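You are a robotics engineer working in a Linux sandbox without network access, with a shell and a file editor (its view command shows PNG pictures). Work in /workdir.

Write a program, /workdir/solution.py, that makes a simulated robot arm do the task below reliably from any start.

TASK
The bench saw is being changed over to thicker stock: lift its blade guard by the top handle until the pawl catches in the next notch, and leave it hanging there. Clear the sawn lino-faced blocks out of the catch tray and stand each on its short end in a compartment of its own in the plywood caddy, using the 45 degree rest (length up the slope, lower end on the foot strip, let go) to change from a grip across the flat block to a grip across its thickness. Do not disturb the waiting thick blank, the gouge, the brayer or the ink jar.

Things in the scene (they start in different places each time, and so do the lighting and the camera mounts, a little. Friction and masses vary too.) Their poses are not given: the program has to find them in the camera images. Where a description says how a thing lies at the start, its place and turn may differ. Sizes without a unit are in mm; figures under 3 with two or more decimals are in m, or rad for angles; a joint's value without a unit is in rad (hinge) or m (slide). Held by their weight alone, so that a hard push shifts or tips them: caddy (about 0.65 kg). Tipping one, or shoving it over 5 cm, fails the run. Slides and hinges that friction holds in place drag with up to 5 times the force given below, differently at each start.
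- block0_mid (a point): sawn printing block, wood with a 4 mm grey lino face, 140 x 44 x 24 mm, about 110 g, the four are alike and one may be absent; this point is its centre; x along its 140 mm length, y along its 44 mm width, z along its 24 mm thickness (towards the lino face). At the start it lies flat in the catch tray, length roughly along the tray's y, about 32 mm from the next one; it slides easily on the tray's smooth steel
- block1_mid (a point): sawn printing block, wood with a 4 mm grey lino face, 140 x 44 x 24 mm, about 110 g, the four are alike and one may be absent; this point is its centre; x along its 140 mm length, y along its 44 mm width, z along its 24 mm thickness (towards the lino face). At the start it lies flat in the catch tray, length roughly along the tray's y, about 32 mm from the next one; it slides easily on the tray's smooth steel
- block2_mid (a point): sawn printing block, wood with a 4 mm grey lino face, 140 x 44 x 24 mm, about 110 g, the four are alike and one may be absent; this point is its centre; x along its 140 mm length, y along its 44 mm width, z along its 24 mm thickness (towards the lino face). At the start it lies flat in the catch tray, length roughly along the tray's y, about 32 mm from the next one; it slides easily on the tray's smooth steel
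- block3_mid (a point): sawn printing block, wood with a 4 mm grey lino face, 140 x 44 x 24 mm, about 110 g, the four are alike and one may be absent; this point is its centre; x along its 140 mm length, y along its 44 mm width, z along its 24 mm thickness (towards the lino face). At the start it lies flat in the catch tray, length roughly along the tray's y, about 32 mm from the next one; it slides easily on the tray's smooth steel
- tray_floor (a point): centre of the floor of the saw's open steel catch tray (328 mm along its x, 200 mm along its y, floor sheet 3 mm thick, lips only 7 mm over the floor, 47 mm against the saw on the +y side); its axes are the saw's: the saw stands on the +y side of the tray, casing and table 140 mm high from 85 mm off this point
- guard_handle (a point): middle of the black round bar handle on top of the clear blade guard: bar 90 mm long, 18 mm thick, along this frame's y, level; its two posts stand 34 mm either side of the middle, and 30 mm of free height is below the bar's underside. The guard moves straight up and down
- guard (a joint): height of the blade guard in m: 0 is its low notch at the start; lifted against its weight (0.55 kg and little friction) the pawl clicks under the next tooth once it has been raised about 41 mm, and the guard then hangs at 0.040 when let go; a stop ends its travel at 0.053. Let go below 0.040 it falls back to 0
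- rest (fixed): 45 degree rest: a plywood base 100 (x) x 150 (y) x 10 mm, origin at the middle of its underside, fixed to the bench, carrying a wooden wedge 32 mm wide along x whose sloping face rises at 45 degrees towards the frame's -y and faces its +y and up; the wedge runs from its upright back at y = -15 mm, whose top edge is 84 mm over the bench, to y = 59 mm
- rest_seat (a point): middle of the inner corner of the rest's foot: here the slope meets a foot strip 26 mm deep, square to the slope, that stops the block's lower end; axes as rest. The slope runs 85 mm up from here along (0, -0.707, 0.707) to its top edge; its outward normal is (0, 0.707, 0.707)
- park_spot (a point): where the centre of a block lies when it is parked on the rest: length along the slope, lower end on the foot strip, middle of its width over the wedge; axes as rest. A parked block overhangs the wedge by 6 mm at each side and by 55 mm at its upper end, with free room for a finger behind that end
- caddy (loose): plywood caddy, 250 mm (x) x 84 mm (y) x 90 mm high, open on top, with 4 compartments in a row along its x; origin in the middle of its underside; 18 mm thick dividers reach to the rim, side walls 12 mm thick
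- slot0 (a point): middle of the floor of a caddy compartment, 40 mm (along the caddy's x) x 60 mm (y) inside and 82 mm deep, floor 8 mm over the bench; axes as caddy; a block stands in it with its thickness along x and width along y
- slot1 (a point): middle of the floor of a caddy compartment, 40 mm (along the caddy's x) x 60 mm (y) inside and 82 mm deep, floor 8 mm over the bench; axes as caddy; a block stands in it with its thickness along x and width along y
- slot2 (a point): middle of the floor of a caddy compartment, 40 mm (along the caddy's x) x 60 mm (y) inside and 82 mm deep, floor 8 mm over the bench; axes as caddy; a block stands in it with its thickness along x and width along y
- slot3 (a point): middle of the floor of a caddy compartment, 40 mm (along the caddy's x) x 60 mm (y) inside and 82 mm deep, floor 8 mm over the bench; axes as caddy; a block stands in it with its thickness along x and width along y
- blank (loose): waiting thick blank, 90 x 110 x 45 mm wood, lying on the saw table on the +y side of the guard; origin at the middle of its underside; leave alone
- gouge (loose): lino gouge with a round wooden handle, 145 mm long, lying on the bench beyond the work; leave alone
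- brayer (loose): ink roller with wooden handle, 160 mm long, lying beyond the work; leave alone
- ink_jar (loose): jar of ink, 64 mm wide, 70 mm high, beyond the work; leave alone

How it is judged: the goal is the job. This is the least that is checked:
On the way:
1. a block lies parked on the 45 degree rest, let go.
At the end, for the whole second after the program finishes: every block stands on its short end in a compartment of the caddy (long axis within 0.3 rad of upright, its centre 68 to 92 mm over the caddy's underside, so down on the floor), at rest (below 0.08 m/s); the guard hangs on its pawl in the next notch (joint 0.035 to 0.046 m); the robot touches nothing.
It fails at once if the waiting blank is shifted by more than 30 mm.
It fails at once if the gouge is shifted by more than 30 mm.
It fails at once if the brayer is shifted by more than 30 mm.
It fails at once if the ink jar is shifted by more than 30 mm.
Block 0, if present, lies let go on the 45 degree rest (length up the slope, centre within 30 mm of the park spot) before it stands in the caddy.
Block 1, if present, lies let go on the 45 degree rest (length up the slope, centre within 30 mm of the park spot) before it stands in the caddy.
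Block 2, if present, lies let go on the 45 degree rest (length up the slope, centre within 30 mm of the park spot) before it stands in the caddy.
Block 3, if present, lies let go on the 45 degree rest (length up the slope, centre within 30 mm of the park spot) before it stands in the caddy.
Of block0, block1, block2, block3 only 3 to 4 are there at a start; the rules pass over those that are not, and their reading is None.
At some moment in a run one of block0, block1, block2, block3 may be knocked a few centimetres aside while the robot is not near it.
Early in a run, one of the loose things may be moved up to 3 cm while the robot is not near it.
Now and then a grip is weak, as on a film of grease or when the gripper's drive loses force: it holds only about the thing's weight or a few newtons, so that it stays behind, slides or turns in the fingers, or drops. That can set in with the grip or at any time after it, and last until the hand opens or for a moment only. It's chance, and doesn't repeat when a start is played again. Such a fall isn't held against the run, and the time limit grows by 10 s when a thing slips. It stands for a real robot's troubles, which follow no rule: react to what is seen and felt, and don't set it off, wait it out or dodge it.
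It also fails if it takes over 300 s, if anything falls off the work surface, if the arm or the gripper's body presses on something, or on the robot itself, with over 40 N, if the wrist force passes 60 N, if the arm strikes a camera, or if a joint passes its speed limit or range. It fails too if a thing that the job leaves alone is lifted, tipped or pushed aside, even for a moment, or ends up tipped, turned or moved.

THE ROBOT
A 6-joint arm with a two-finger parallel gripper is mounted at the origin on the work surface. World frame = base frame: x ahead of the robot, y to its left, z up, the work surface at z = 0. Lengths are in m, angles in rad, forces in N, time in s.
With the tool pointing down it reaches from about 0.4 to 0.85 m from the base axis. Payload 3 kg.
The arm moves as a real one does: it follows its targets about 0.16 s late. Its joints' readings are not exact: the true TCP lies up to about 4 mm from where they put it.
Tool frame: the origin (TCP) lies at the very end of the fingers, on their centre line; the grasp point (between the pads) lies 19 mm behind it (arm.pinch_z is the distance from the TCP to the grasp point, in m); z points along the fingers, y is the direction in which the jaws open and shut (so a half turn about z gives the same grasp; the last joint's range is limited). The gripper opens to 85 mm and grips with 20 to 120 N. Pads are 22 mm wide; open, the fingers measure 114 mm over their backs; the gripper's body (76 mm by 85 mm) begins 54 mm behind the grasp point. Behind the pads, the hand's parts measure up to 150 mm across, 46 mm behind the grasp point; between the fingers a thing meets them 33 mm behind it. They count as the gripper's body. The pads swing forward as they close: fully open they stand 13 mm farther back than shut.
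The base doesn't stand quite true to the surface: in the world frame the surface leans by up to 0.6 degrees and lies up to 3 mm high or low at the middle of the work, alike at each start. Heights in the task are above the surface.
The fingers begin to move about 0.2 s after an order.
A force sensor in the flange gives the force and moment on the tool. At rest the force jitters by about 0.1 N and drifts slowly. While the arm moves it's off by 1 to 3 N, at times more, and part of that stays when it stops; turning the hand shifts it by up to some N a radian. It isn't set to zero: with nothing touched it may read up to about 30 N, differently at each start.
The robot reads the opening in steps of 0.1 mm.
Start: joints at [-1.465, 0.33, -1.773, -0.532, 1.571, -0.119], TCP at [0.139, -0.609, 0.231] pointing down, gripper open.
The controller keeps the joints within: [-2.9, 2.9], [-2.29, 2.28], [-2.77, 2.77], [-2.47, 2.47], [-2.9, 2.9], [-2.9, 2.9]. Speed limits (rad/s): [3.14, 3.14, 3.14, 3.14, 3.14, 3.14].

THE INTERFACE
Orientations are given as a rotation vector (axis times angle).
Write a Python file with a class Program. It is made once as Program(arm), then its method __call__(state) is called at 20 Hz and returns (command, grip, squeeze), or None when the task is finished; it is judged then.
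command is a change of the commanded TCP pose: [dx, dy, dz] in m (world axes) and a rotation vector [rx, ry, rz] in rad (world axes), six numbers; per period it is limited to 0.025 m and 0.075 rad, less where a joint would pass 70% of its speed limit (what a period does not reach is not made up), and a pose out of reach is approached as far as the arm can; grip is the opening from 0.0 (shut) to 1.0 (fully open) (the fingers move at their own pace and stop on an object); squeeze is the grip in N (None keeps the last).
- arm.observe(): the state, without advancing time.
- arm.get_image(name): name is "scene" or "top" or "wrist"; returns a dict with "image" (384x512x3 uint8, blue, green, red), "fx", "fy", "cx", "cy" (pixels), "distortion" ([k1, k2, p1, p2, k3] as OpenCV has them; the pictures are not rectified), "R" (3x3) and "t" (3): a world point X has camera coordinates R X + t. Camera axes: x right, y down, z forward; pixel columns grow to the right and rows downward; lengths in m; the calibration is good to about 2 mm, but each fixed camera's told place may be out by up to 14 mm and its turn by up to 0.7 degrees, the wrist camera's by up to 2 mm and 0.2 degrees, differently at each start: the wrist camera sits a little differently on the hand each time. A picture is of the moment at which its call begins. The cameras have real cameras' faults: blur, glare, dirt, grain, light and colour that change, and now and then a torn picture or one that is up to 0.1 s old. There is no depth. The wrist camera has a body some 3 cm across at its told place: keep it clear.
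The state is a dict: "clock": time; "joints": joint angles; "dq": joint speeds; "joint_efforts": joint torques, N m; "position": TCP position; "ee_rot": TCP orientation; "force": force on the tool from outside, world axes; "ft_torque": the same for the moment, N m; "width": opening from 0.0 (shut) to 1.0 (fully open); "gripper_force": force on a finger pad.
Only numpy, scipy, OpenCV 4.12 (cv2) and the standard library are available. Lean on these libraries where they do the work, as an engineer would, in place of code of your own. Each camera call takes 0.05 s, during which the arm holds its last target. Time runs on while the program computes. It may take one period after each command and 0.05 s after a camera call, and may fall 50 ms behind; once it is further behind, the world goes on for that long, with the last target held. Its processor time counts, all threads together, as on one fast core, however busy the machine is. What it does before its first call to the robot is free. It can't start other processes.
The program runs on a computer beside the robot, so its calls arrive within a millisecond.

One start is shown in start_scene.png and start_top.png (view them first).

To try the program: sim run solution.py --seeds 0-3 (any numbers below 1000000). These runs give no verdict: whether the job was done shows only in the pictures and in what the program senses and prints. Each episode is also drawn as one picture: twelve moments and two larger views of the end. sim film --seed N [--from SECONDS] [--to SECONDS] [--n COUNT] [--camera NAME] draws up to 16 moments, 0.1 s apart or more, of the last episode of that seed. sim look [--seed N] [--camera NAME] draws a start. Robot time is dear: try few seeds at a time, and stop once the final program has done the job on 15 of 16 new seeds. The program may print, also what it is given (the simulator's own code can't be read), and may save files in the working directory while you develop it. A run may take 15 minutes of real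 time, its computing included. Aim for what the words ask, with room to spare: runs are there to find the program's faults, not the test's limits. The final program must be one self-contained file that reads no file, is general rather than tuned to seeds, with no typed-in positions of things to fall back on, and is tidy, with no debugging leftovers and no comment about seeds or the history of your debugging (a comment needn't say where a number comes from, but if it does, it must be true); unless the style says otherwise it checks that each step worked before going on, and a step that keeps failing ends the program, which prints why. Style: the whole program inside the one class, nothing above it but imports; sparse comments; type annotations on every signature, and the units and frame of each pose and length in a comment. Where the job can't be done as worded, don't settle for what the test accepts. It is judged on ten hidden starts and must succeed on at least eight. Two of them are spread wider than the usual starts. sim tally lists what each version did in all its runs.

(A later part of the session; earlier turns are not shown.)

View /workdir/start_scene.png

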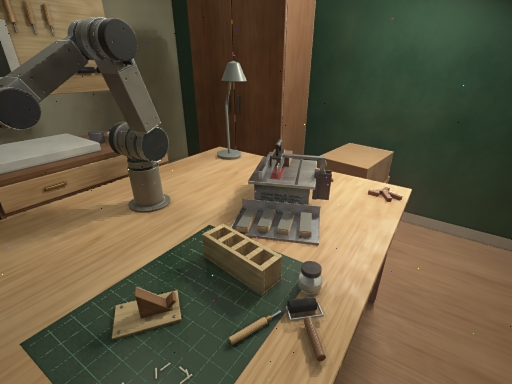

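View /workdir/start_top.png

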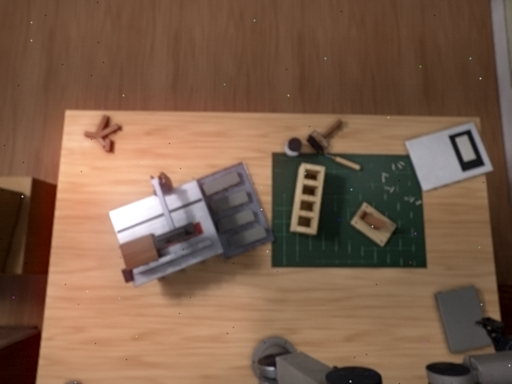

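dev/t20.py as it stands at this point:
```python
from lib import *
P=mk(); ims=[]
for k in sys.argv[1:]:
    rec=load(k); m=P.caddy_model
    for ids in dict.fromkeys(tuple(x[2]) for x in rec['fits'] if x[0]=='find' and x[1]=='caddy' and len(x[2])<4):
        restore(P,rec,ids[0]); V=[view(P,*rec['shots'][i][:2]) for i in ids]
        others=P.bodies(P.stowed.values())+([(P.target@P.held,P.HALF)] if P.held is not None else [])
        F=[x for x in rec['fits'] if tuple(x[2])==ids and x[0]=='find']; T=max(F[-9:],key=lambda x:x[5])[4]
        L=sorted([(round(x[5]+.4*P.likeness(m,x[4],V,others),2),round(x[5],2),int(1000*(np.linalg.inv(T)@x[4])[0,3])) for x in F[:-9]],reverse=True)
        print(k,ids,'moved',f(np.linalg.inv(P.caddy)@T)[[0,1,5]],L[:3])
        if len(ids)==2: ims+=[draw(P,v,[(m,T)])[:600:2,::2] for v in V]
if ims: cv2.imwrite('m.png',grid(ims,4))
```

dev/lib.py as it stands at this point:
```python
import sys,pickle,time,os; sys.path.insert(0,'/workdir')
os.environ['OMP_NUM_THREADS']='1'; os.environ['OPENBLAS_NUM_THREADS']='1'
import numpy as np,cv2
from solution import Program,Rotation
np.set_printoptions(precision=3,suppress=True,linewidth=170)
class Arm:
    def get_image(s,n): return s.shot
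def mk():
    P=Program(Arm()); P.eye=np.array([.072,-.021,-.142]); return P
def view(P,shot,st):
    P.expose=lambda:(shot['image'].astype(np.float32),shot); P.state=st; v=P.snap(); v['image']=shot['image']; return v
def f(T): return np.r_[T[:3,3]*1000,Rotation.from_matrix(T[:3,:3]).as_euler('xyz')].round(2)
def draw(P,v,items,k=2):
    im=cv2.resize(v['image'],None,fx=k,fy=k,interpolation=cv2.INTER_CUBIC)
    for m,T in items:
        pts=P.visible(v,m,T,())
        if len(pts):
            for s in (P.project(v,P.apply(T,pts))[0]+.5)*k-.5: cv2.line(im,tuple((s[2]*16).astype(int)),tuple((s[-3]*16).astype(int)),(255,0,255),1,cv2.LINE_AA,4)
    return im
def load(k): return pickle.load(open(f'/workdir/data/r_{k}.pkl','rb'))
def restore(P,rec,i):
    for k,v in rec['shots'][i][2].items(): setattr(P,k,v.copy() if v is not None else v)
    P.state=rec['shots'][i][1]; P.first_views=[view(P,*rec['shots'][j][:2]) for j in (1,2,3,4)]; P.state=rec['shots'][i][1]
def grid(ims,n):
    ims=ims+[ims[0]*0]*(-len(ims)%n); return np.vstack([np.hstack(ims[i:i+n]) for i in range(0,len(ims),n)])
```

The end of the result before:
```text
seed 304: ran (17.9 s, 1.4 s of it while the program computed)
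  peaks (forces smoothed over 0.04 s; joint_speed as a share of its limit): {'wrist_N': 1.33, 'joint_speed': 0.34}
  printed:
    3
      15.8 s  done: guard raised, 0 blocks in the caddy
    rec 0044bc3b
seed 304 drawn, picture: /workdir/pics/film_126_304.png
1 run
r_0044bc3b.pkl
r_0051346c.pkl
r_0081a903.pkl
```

```bash
cd /workdir/dev; python3 t20.py 0044bc3b; cp m.png ../m.png; python3 - <<'E'
from lib import *
P=mk(); rec=load('0044bc3b'); m=P.caddy_model
for ids in dict.fromkeys(tuple(x[2]) for x in rec['fits'] if x[0]=='find' and x[1]=='caddy'):
    restore(P,rec,ids[0]); V=[view(P,*rec['shots'][i][:2]) for i in ids]
    print(ids)
    for x in rec['fits']:
        if tuple(x[2])==ids and x[1]=='caddy': print(f(x[3]),f(x[4]),round(x[5],2),round(P.likeness(m,x[4],V,[]),2))
E
```

View /workdir/m.png

View /workdir/pics/film_125_304.png

```text
0044bc3b (5, 6) moved [85.36 -3.61  0.  ] [(1.35, 0.63, 0), (1.15, 0.5, -57), (0.9, 0.33, -116)]
(1, 2, 3, 4)
[ 384.   -324.      0.      0.      0.     -0.17] [ 383.82 -323.3    -0.1     0.      0.     -0.15] 0.48 1.14
[ 440.   -332.      0.      0.      0.     -0.17] [ 441.14 -331.66   -0.1     0.      0.     -0.14] 0.41 0.66
[ 328.   -316.      0.      0.      0.     -0.17] [ 326.34 -314.55   -0.05    0.      0.     -0.16] 0.45 1.29
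[ 472.   -348.      0.      0.      0.     -0.17] [ 470.03 -344.96    0.07    0.     -0.     -0.16] 0.44 0.7
[ 268.   -308.      0.      0.      0.     -0.12] [ 269.19 -305.51   -0.03    0.      0.     -0.16] 0.44 1.48
[ 496.   -352.      0.      0.      0.     -0.22] [ 496.89 -350.46    0.02    0.      0.     -0.19] 0.36 0.55
[ 269.19 -305.51   -0.03    0.      0.     -0.16] [ 269.19 -305.48   -0.05    0.      0.     -0.16] 0.44 1.48
[ 269.19 -305.51   -0.03    0.      0.     -0.18] [ 269.19 -305.47   -0.05    0.      0.     -0.16] 0.44 1.48
[ 269.19 -305.51   -0.03    0.      0.     -0.13] [ 269.21 -305.47   -0.05    0.      0.     -0.16] 0.44 1.48
[ 265.24 -304.89   -0.03    0.      0.     -0.16] [ 269.17 -305.49   -0.05    0.      0.     -0.16] 0.44 1.48
[ 265.24 -304.89   -0.03    0.      0.     -0.18] [ 269.2  -305.46   -0.05    0.      0.     -0.16] 0.44 1.48
[ 265.24 -304.89   -0.03    0.      0.     -0.13] [ 269.21 -305.43   -0.05    0.      0.     -0.16] 0.43 1.48
[ 273.14 -306.13   -0.03    0.      0.     -0.16] [ 269.19 -305.46   -0.05    0.      0.     -0.16] 0.44 1.48
[ 273.14 -306.13   -0.03    0.      0.     -0.18] [ 269.21 -305.46   -0.05    0.      0.     -0.16] 0.44 1.48
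[ 273.14 -306.13   -0.03    0.      0.     -0.13] [ 269.19 -305.47   -0.05    0.      0.     -0.16] 0.44 1.48
(5, 6)
[ 353.17 -321.49   -0.05    0.      0.     -0.14] [ 352.93 -322.32   -0.06   -0.     -0.     -0.15] 0.63 1.8
[ 297.17 -313.49   -0.05    0.      0.     -0.14] [ 295.64 -313.46   -0.08   -0.      0.     -0.15] 0.5 1.63
[ 313.17 -317.49   -0.05    0.      0.     -0.1 ] [ 313.16 -316.22   -0.03   -0.     -0.     -0.15] 0.44 0.74
[ 237.17 -309.49   -0.05    0.      0.     -0.1 ] [ 237.99 -306.39   -0.07    0.      0.     -0.13] 0.33 1.44
[ 317.17 -405.49   -0.05    0.      0.     -0.1 ] [ 316.45 -403.52   -0.05    0.      0.     -0.12] 0.27 0.79
[ 369.17 -405.49   -0.05    0.      0.     -0.1 ] [ 372.59 -404.66   -0.05    0.      0.     -0.09] 0.27 0.71
[ 352.93 -322.32   -0.06   -0.     -0.     -0.15] [ 352.93 -322.32   -0.06   -0.      0.     -0.15] 0.63 1.8
[ 352.93 -322.32   -0.06   -0.     -0.     -0.18] [ 352.93 -322.32   -0.06   -0.     -0.     -0.15] 0.63 1.8
[ 352.93 -322.32   -0.06   -0.      0.     -0.13] [ 352.93 -322.33   -0.06   -0.     -0.     -0.15] 0.63 1.8
[ 348.98 -321.71   -0.06   -0.     -0.     -0.15] [ 352.93 -322.33   -0.06   -0.     -0.     -0.15] 0.63 1.8
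[ 348.98 -321.71   -0.06   -0.     -0.     -0.18] [ 352.93 -322.32   -0.06   -0.     -0.     -0.15] 0.63 1.8
[ 348.98 -321.71   -0.06   -0.      0.     -0.13] [ 352.93 -322.33   -0.06   -0.     -0.     -0.15] 0.63 1.8
[ 356.88 -322.93   -0.06   -0.     -0.     -0.15] [ 352.93 -322.32   -0.06   -0.     -0.     -0.15] 0.63 1.8
[ 356.88 -322.93   -0.06   -0.     -0.     -0.18] [ 352.93 -322.32   -0.06   -0.      0.     -0.15] 0.63 1.8
[ 356.88 -322.93   -0.06   -0.      0.     -0.13] [ 352.93 -322.32   -0.06   -0.     -0.     -0.15] 0.63 1.8
```

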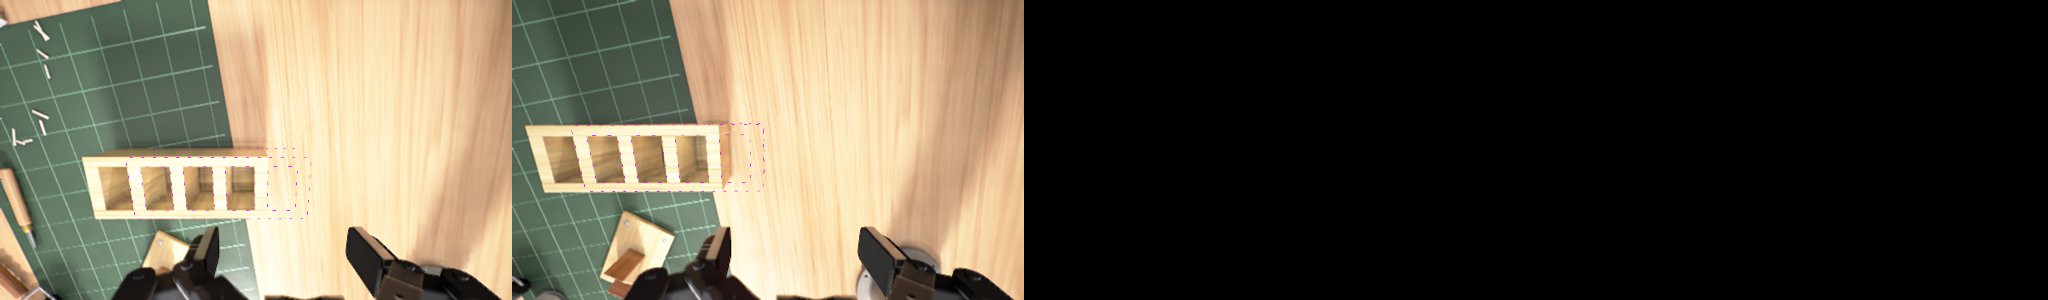

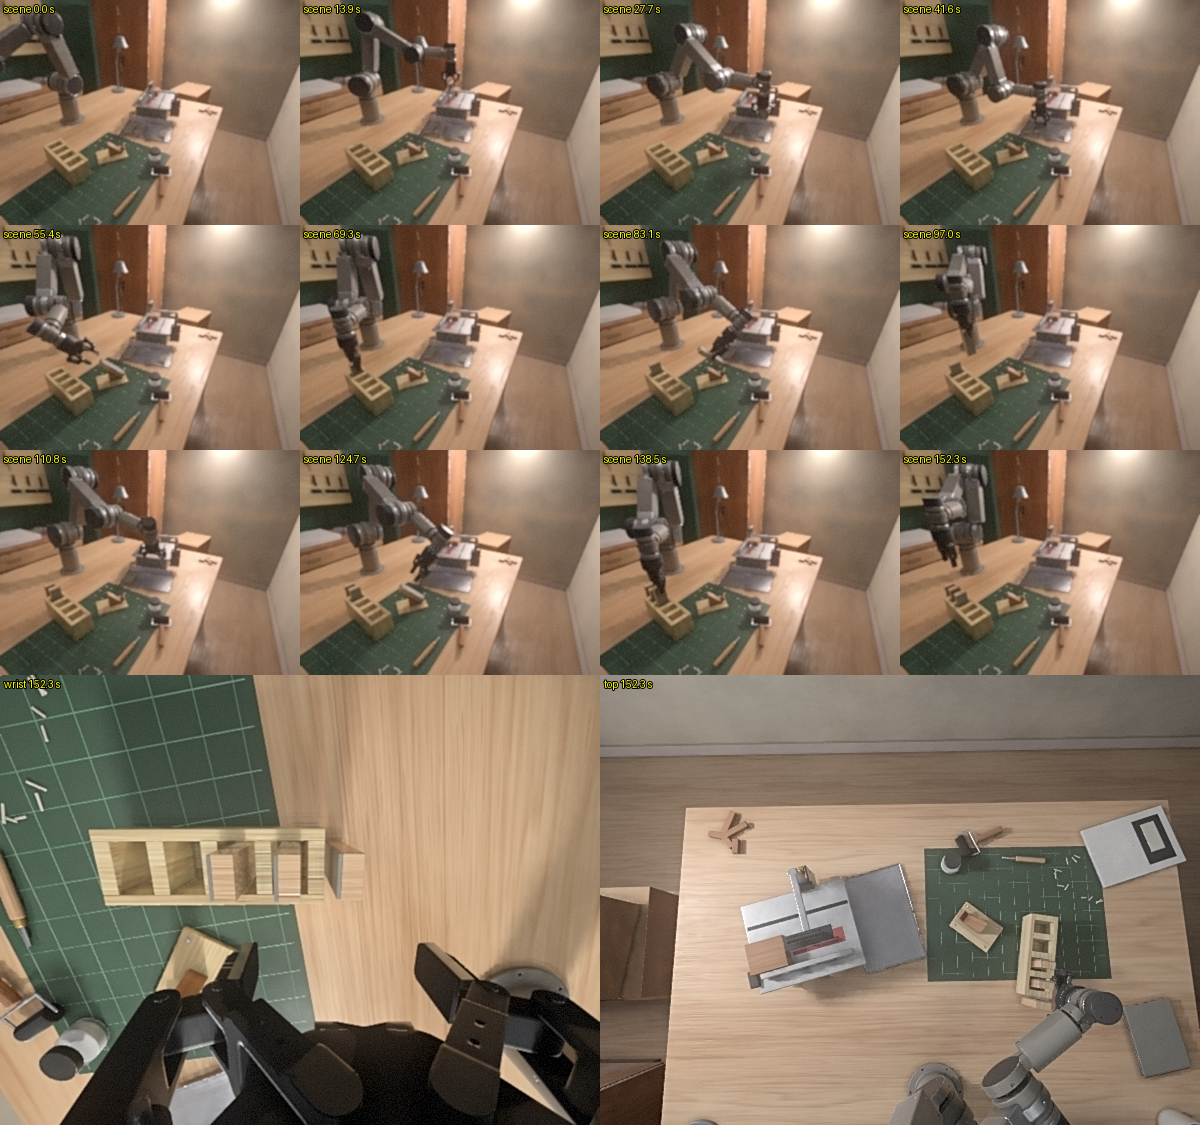

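```bash
cd /workdir/dev; cat > t40.py <<'E'
from lib import *
import glob
P=mk(); m=P.caddy_model
def comp(T,V):
    out=[]
    for x in P.SLOTS:
        mm=P.model('c',P.ring(1000*x-20,1000*x+20,-30,30,90),16,[])
        out.append(P.fit(mm,T,V,P.FIXED,2)[1])
    return np.array(out)
for fn in sorted(glob.glob('../data/r_*.pkl'),key=os.path.getmtime):
    k=fn[-12:-4]; rec=load(k)
    for ids in dict.fromkeys(tuple(x[2]) for x in rec.get('fits',[]) if x[0]=='find' and x[1]=='caddy' and len(x[2])==2):
        st=rec['shots'][ids[0]][2]
        if st['held'] is not None or st['stowed']: continue
        restore(P,rec,ids[0]); V=[view(P,*rec['shots'][i][:2]) for i in ids]
        old=P.caddy; t=time.process_time()
        T=P.find(m,V,old[:3,3],(.2,.2),P.yaw(old)+np.arange(-.3,.31,.04)); t=time.process_time()-t
        A=[P.fit(m,T@P.pose((x,0,0)),V,P.UPRIGHT,5) for x in (0,-.058,.058)]
        print(k,ids,f(np.linalg.inv(old)@T)[[0,1,5]],round(t,2),[(round(a[1],2),round(P.likeness(m,a[0],V,[]),2),round(comp(a[0],V).min(),2)) for a in A])
E
python3 t40.py 2>&1 | sed 's/np.float64//g'
```

```text
00983ac2 (14, 15) [-1.89  5.8   0.01] 0.32 [(0.71, 1.96, (0.68)), (0.6, 1.83, (0.26)), (0.62, 1.57, (0.38))]
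00110be1 (14, 15) [-2.31  0.74  0.  ] 0.24 [(0.64, 1.96, (0.53)), (0.51, 1.81, (0.24)), (0.59, 1.61, (0.38))]
00051a68 (9, 10) [0.18 0.68 0.  ] 0.32 [(0.63, 1.94, (0.51)), (0.51, 1.74, (0.18)), (0.55, 1.53, (0.35))]
003bf2e8 (14, 15) [ 2.19  0.55 -0.  ] 0.31 [(0.67, 1.97, (0.69)), (0.55, 1.86, (0.29)), (0.55, 1.64, (0.29))]
00a27f85 (5, 6) [-0.12  0.46  0.  ] 0.23 [(0.73, 1.96, (0.68)), (0.6, 1.95, (0.37)), (0.62, 1.72, (0.37))]
0051afe0 (5, 6) [0.27 1.85 0.01] 0.22 [(0.71, 1.95, (0.62)), (0.58, 1.93, (0.35)), (0.6, 1.74, (0.34))]
000ed61a (5, 6) [-0.77  1.7   0.01] 0.32 [(0.72, 1.95, (0.65)), (0.59, 1.79, (0.34)), (0.61, 1.76, (0.35))]
00c20d51 (5, 6) [-1.36  8.29  0.  ] 0.32 [(0.76, 1.97, (0.69)), (0.62, 1.77, (0.2)), (0.67, 1.63, (0.4))]
003495df (7, 8) [24.19 -3.56  0.  ] 0.32 [(0.72, 1.97, (0.62)), (0.6, 1.71, (0.31)), (0.6, 1.68, (0.4))]
002017c9 (7, 8) [15.91 14.91  0.  ] 0.33 [(0.79, 1.96, (0.7)), (0.65, 1.8, (0.29)), (0.68, 1.59, (0.42))]
005e2b84 (7, 8) [1.76 2.89 0.02] 0.24 [(0.69, 1.95, (0.65)), (0.57, 1.78, (0.27)), (0.61, 1.47, (0.44))]
0019bd35 (7, 8) [1.44 0.78 0.  ] 0.41 [(0.72, 1.96, (0.66)), (0.58, 1.81, (0.36)), (0.62, 1.56, (0.43))]
0019bd35 (16, 17) [ 0.04  0.07 -0.  ] 0.35 [(0.74, 1.96, (0.66)), (0.6, 1.81, (0.36)), (0.62, 1.6, (0.45))]
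0019bd35 (30, 31) [ 0.14 -1.51 -0.01] 0.35 [(0.74, 1.96, (0.66)), (0.59, 1.81, (0.35)), (0.62, 1.62, (0.41))]
0086b402 (7, 8) [0.06 1.39 0.  ] 0.33 [(0.71, 1.94, (0.63)), (0.57, 1.84, (0.34)), (0.61, 1.3, (0.42))]
0086b402 (16, 17) [ 0.03 -0.04 -0.  ] 0.33 [(0.73, 1.94, (0.64)), (0.59, 1.84, (0.36)), (0.62, 1.29, (0.44))]
0086b402 (29, 30) [-0.09 -0.63 -0.01] 0.33 [(0.72, 1.93, (0.61)), (0.58, 1.84, (0.34)), (0.62, 1.3, (0.43))]
0009b5f8 (7, 8) [-2.46 -1.16  0.  ] 0.21 [(0.78, 1.98, (0.68)), (0.64, 1.85, (0.35)), (0.65, 1.54, (0.38))]
0009b5f8 (30, 31) [ 0.11 -0.81 -0.01] 0.21 [(0.76, 1.98, (0.69)), (0.63, 1.84, (0.36)), (0.64, 1.55, (0.38))]
004a0fee (7, 8) [2.37 2.67 0.01] 0.33 [(0.72, 1.95, (0.66)), (0.6, 1.85, (0.37)), (0.61, 1.68, (0.46))]
004a0fee (16, 17) [-0.   0.1 -0. ] 0.24 [(0.72, 1.96, (0.67)), (0.6, 1.87, (0.37)), (0.63, 1.69, (0.47))]
004a0fee (31, 32) [-1.13  1.23  0.  ] 0.2 [(0.72, 1.96, (0.68)), (0.6, 1.85, (0.38)), (0.62, 1.63, (0.49))]
004a0fee (42, 43) [0.03 0.08 0.  ] 0.2 [(0.71, 1.96, (0.65)), (0.59, 1.86, (0.38)), (0.62, 1.62, (0.49))]
003811d8 (7, 8) [0.88 0.73 0.01] 0.23 [(0.71, 1.95, (0.68)), (0.57, 1.76, (0.14)), (0.63, 1.59, (0.38))]
003811d8 (35, 36) [ 0.01  0.14 -0.  ] 0.21 [(0.7, 1.95, (0.69)), (0.57, 1.76, (0.15)), (0.62, 1.6, (0.37))]
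0054da28 (5, 6) [-2.62 -0.23  0.  ] 0.28 [(0.7, 1.96, (0.69)), (0.57, 1.6, (0.3)), (0.57, 1.88, (0.35))]
0054da28 (12, 13) [-0.02  0.23  0.  ] 0.2 [(0.72, 1.96, (0.71)), (0.59, 1.6, (0.31)), (0.6, 1.89, (0.36))]
0046059c (5, 6) [1.45 4.6  0.02] 0.2 [(0.69, 1.93, (0.65)), (0.55, 1.76, (0.25)), (0.58, 1.64, (0.41))]
0046059c (12, 13) [-0.03  0.02 -0.  ] 0.2 [(0.69, 1.92, (0.6)), (0.54, 1.76, (0.26)), (0.59, 1.61, (0.42))]
0013faff (5, 6) [-2.49 -1.57  0.  ] 0.21 [(0.7, 1.89, (0.66)), (0.58, 1.76, (0.33)), (0.6, 1.49, (0.36))]
0013faff (12, 13) [-0.09 -0.03  0.  ] 0.21 [(0.68, 1.89, (0.68)), (0.57, 1.78, (0.32)), (0.58, 1.5, (0.37))]
008c0ef3 (9, 10) [1.61 0.6  0.01] 0.25 [(0.72, 1.96, (0.67)), (0.59, 1.84, (0.36)), (0.62, 1.62, (0.42))]
00377799 (9, 10) [0.45 1.59 0.  ] 0.22 [(0.71, 1.96, (0.68)), (0.58, 1.8, (0.26)), (0.63, 1.49, (0.41))]
0081a903 (7, 8) [-0.31 -0.4   0.  ] 0.22 [(0.68, 1.96, (0.65)), (0.56, 1.87, (0.32)), (0.56, 1.77, (0.32))]
0051346c (7, 8) [1.42 3.22 0.01] 0.2 [(0.71, 1.96, (0.69)), (0.58, 1.76, (0.18)), (0.61, 1.6, (0.38))]
0044bc3b (5, 6) [143.43  -3.42   0.  ] 0.22 [(0.77, 1.96, (0.72)), (0.63, 1.8, (0.33)), (0.68, 1.64, (0.41))]
```

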